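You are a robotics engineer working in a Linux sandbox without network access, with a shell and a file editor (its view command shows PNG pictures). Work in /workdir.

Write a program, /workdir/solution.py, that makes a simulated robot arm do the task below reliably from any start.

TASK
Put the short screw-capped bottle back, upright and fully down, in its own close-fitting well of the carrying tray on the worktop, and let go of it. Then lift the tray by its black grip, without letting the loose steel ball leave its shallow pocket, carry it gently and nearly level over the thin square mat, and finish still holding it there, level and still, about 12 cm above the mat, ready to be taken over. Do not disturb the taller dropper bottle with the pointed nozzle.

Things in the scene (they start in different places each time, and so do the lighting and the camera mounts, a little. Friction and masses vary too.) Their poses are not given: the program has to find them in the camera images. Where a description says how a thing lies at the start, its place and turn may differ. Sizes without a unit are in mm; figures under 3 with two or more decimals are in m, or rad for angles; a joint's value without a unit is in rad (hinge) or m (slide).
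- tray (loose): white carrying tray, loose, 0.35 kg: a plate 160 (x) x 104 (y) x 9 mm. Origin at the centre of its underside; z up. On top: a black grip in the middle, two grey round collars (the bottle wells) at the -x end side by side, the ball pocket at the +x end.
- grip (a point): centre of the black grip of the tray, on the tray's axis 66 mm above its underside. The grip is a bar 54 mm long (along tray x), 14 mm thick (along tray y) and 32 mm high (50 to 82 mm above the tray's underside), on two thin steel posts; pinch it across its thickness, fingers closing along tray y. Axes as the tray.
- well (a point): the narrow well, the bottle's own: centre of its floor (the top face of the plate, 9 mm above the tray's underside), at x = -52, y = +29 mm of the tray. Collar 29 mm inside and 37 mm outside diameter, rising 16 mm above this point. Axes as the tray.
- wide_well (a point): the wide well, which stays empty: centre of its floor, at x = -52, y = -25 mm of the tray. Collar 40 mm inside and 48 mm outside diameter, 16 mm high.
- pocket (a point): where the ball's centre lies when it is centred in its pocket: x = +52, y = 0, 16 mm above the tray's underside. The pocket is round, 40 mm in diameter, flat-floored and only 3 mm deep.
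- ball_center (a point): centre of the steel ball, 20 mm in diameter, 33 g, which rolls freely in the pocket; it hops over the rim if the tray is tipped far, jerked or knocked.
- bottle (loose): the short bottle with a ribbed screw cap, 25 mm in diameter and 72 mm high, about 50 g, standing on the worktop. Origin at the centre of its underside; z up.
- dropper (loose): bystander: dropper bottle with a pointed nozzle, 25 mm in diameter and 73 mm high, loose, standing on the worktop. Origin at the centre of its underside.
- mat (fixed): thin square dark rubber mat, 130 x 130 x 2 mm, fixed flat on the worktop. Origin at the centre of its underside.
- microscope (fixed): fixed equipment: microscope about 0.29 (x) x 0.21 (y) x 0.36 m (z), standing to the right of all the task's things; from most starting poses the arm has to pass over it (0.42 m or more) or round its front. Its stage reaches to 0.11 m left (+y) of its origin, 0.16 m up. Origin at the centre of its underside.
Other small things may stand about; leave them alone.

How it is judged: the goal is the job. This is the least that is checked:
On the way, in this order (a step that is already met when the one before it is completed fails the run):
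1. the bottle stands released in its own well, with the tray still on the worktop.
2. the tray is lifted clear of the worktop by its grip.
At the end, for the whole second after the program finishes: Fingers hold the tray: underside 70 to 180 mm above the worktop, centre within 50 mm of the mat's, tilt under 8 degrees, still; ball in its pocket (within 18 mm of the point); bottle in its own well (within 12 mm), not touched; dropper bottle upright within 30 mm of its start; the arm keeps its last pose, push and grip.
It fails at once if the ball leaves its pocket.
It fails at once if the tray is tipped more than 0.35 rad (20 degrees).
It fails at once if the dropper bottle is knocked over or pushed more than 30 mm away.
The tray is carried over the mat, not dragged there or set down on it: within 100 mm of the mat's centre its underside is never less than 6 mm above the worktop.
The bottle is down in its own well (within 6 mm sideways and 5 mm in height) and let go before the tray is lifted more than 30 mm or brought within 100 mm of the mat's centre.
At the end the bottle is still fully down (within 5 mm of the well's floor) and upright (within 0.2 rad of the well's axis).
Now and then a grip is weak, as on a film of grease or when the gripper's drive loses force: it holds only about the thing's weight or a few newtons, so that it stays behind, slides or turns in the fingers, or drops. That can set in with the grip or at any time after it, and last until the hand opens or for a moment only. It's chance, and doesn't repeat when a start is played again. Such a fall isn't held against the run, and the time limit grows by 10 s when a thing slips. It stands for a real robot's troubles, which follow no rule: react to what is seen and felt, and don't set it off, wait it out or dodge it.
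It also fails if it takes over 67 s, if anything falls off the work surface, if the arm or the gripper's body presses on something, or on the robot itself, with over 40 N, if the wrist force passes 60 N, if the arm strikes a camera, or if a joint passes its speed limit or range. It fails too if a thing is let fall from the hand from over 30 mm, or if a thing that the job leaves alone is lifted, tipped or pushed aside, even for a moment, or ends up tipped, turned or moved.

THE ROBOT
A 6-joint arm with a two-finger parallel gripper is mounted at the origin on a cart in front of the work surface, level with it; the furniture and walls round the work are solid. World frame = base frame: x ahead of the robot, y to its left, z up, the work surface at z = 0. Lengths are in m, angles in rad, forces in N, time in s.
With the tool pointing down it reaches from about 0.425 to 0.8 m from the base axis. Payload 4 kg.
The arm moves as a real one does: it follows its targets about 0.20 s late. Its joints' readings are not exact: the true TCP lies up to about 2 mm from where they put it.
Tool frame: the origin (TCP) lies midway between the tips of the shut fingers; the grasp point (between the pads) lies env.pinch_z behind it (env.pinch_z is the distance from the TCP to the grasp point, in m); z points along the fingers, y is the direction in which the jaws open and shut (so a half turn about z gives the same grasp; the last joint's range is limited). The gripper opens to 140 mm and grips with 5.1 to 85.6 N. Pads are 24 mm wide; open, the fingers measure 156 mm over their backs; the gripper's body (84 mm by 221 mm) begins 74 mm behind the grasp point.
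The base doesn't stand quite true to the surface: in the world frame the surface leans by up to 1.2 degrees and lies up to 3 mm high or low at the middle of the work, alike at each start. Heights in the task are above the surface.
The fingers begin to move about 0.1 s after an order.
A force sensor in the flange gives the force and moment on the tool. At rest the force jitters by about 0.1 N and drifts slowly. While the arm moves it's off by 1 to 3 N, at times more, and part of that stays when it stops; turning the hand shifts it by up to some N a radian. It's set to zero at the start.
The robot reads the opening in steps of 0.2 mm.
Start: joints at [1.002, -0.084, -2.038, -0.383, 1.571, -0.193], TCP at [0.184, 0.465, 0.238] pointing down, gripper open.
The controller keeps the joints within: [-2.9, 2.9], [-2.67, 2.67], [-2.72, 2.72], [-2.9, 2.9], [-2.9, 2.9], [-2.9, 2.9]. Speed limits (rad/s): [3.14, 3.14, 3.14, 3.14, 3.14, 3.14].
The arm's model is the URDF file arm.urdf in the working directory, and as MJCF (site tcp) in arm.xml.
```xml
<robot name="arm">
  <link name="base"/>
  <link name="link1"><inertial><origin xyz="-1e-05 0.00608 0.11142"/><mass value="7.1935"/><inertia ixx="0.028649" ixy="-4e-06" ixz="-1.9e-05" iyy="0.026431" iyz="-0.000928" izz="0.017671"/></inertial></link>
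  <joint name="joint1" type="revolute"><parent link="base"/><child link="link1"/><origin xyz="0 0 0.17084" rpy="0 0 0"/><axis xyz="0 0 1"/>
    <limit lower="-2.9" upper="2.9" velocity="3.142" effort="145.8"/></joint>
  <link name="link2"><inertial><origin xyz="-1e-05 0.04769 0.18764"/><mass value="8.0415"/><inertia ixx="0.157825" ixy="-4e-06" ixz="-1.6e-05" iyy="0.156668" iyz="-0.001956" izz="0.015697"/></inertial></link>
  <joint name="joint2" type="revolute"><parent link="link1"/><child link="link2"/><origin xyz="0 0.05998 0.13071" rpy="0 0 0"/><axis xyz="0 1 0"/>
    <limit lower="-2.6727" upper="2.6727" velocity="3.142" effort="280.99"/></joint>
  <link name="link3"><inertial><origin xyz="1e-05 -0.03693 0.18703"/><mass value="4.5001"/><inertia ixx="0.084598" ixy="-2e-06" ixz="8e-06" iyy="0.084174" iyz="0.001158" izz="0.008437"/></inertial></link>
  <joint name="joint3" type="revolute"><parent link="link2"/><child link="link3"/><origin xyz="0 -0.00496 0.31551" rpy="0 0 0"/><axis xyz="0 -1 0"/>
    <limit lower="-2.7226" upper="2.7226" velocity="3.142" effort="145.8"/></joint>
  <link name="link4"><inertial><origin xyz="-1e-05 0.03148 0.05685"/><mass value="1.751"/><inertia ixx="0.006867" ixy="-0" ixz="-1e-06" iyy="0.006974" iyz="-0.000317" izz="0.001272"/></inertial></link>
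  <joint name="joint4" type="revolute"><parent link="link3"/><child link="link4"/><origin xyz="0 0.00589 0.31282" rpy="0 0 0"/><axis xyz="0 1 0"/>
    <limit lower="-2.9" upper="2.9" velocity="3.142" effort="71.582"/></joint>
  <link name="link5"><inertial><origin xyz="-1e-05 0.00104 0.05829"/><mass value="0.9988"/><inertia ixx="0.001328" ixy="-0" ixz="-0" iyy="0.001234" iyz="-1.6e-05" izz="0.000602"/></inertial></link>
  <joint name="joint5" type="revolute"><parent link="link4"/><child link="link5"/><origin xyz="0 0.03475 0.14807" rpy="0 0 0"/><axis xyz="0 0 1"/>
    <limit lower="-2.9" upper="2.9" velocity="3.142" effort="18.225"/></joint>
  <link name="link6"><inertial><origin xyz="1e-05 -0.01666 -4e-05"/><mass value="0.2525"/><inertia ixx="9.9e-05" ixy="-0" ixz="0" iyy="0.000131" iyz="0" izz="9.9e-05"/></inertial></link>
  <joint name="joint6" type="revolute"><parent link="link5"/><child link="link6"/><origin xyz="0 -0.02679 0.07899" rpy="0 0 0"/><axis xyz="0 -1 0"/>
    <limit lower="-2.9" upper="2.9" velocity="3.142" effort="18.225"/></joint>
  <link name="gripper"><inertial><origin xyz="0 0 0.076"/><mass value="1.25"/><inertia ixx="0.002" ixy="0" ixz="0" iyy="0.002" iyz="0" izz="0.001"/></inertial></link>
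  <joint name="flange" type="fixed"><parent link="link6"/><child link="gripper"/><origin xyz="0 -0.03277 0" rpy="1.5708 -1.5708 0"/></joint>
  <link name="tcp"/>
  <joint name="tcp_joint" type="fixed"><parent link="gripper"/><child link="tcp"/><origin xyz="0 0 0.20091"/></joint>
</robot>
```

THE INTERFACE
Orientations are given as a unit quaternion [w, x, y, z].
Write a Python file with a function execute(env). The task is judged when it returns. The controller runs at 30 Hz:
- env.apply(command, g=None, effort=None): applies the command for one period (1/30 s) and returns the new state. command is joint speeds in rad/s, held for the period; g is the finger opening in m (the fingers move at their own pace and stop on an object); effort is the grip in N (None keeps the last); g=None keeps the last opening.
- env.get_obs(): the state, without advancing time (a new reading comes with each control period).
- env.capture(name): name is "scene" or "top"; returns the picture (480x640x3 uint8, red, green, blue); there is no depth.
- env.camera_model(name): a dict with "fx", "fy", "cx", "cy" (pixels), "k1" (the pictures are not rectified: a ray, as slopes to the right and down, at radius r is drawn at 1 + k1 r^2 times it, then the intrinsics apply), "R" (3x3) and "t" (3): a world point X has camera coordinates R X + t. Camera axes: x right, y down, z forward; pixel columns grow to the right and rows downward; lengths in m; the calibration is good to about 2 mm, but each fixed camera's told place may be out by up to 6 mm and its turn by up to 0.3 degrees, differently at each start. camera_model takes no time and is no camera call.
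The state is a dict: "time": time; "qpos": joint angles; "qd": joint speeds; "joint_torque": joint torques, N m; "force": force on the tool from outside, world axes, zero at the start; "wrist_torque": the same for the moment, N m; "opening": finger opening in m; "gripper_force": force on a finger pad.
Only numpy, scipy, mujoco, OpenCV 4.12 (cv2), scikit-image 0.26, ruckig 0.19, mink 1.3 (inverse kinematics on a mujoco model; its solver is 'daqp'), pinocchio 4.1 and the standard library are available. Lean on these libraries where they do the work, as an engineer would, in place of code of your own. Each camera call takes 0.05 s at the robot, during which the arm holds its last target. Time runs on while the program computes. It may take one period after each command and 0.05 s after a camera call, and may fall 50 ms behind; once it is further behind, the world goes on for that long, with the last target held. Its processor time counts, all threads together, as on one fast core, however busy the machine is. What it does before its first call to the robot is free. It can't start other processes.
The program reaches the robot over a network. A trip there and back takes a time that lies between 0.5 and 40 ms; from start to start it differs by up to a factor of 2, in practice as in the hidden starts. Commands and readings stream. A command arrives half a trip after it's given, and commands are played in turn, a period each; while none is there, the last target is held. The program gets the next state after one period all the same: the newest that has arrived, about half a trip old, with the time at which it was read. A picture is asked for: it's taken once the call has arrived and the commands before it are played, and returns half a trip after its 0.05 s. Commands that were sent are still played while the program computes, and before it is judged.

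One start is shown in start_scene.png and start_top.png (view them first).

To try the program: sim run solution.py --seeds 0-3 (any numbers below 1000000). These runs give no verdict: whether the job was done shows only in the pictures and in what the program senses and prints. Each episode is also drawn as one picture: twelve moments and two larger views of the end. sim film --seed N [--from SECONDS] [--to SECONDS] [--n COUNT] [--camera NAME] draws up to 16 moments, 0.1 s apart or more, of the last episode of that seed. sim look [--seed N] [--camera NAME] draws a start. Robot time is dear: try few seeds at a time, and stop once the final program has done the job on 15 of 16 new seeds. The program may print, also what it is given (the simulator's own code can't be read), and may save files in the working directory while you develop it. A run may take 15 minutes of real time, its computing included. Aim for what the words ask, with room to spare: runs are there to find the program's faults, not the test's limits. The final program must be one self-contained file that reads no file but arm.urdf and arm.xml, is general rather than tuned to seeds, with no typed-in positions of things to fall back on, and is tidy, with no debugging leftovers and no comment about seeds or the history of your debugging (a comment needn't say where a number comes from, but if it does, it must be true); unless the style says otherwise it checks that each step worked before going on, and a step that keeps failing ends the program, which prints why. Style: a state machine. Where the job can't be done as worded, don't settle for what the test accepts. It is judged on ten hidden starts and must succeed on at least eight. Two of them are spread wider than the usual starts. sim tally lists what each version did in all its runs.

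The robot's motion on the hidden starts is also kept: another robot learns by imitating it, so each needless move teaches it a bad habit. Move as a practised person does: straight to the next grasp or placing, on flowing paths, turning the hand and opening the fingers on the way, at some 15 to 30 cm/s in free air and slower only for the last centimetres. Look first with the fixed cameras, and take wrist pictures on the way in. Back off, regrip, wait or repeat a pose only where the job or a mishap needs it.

```bash
cd /workdir; ls -la; cat arm.xml; sim --help; nproc
```

View /workdir/start_scene.png

View /workdir/start_top.png

```text
total 960
drwxr-xr-x  3 agent agent   4096 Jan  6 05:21 .
drwxr-xr-x 23 root  root    4096 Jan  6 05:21 ..
-rw-r--r--  1 agent agent   3069 Jan  1  1970 arm.urdf
-rw-r--r--  1 agent agent   2104 Jan  1  1970 arm.xml
drwxr-xr-x  2 agent agent   4096 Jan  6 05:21 pics
-rw-r--r--  1 agent agent 499523 Jan  1  1970 start_scene.png
-rw-r--r--  1 agent agent 462630 Jan  1  1970 start_top.png
<mujoco model="arm">
  <compiler angle="radian" eulerseq="XYZ"/>
  <worldbody>
    <body name="link1" pos="0 0 0.17084" euler="0 0 0">
      <joint name="joint1" axis="0 0 1" range="-2.9 2.9" armature="2.16"/>
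      <inertial pos="-1e-05 0.00608 0.11142" mass="7.1935" fullinertia="0.028649 0.026431 0.017671 -4e-06 -1.9e-05 -0.000928"/>
      <body name="link2" pos="0 0.05998 0.13071" euler="0 0 0">
        <joint name="joint2" axis="0 1 0" range="-2.6727 2.6727" armature="5.34"/>
        <inertial pos="-1e-05 0.04769 0.18764" mass="8.0415" fullinertia="0.157825 0.156668 0.015697 -4e-06 -1.6e-05 -0.001956"/>
        <body name="link3" pos="0 -0.00496 0.31551" euler="0 0 0">
          <joint name="joint3" axis="0 -1 0" range="-2.7226 2.7226" armature="1.9"/>
          <inertial pos="1e-05 -0.03693 0.18703" mass="4.5001" fullinertia="0.084598 0.084174 0.008437 -2e-06 8e-06 0.001158"/>
          <body name="link4" pos="0 0.00589 0.31282" euler="0 0 0">
            <joint name="joint4" axis="0 1 0" range="-2.9 2.9" armature="0.581"/>
            <inertial pos="-1e-05 0.03148 0.05685" mass="1.751" fullinertia="0.006867 0.006974 0.001272 -0 -1e-06 -0.000317"/>
            <body name="link5" pos="0 0.03475 0.14807" euler="0 0 0">
              <joint name="joint5" axis="0 0 1" range="-2.9 2.9" armature="0.115"/>
              <inertial pos="-1e-05 0.00104 0.05829" mass="0.9988" fullinertia="0.001328 0.001234 0.000602 -0 -0 -1.6e-05"/>
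              <body name="link6" pos="0 -0.02679 0.07899" euler="0 0 0">
                <joint name="joint6" axis="0 -1 0" range="-2.9 2.9" armature="0.103"/>
                <inertial pos="1e-05 -0.01666 -4e-05" mass="0.2525" fullinertia="9.9e-05 0.000131 9.9e-05 -0 0 0"/>
                <body name="gripper" pos="0 -0.03277 0" euler="1.5708 -1.5708 0">
                  <inertial pos="0 0 0.076" mass="1.25" diaginertia="0.002 0.002 0.001"/>
                  <site name="tcp" pos="0 0 0.20091"/>
                </body>
              </body>
            </body>
          </body>
        </body>
      </body>
    </body>
  </worldbody>
</mujoco>usage: sim [-h] {run,look,film,tally} ...

positional arguments:
  {run,look,film,tally}

options:
  -h, --help            show this help message and exit
4
```

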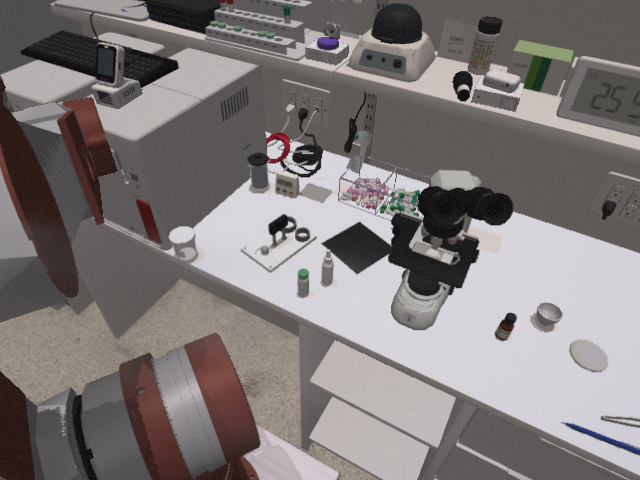

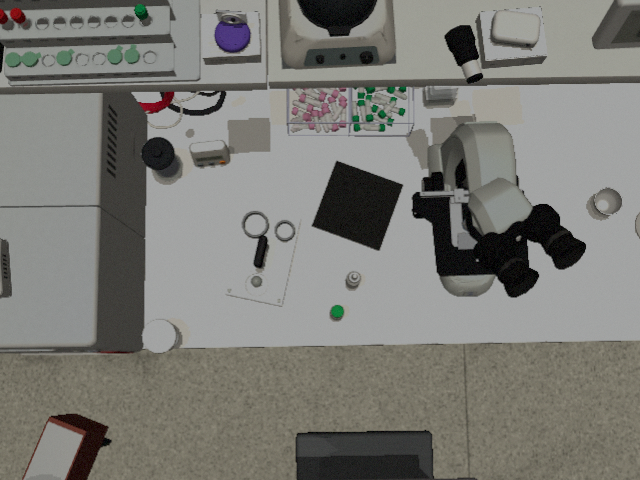

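```bash
cd /workdir; for c in run look film tally; do sim $c --help; done; ls pics; sim tally; for s in 0 1 2; do sim look --seed $s --camera top; done; ls pics
```

```text
usage: sim run [-h] [--seeds SEEDS] [--film] program

positional arguments:
  program

options:
  -h, --help     show this help message and exit
  --seeds SEEDS
  --film
usage: sim look [-h] [--seed SEED] [--camera CAMERA]

options:
  -h, --help       show this help message and exit
  --seed SEED
  --camera CAMERA
usage: sim film [-h] [--seed SEED] [--from START] [--to STOP] [--n N]
                [--camera CAMERA]

options:
  -h, --help       show this help message and exit
  --seed SEED
  --from START
  --to STOP
  --n N
  --camera CAMERA
usage: sim tally [-h] [program]

positional arguments:
  program

options:
  -h, --help  show this help message and exit
no runs yet
picture: /workdir/pics/look_1.png
picture: /workdir/pics/look_2.png
picture: /workdir/pics/look_3.png
look_1.png
look_2.png
look_3.png
```

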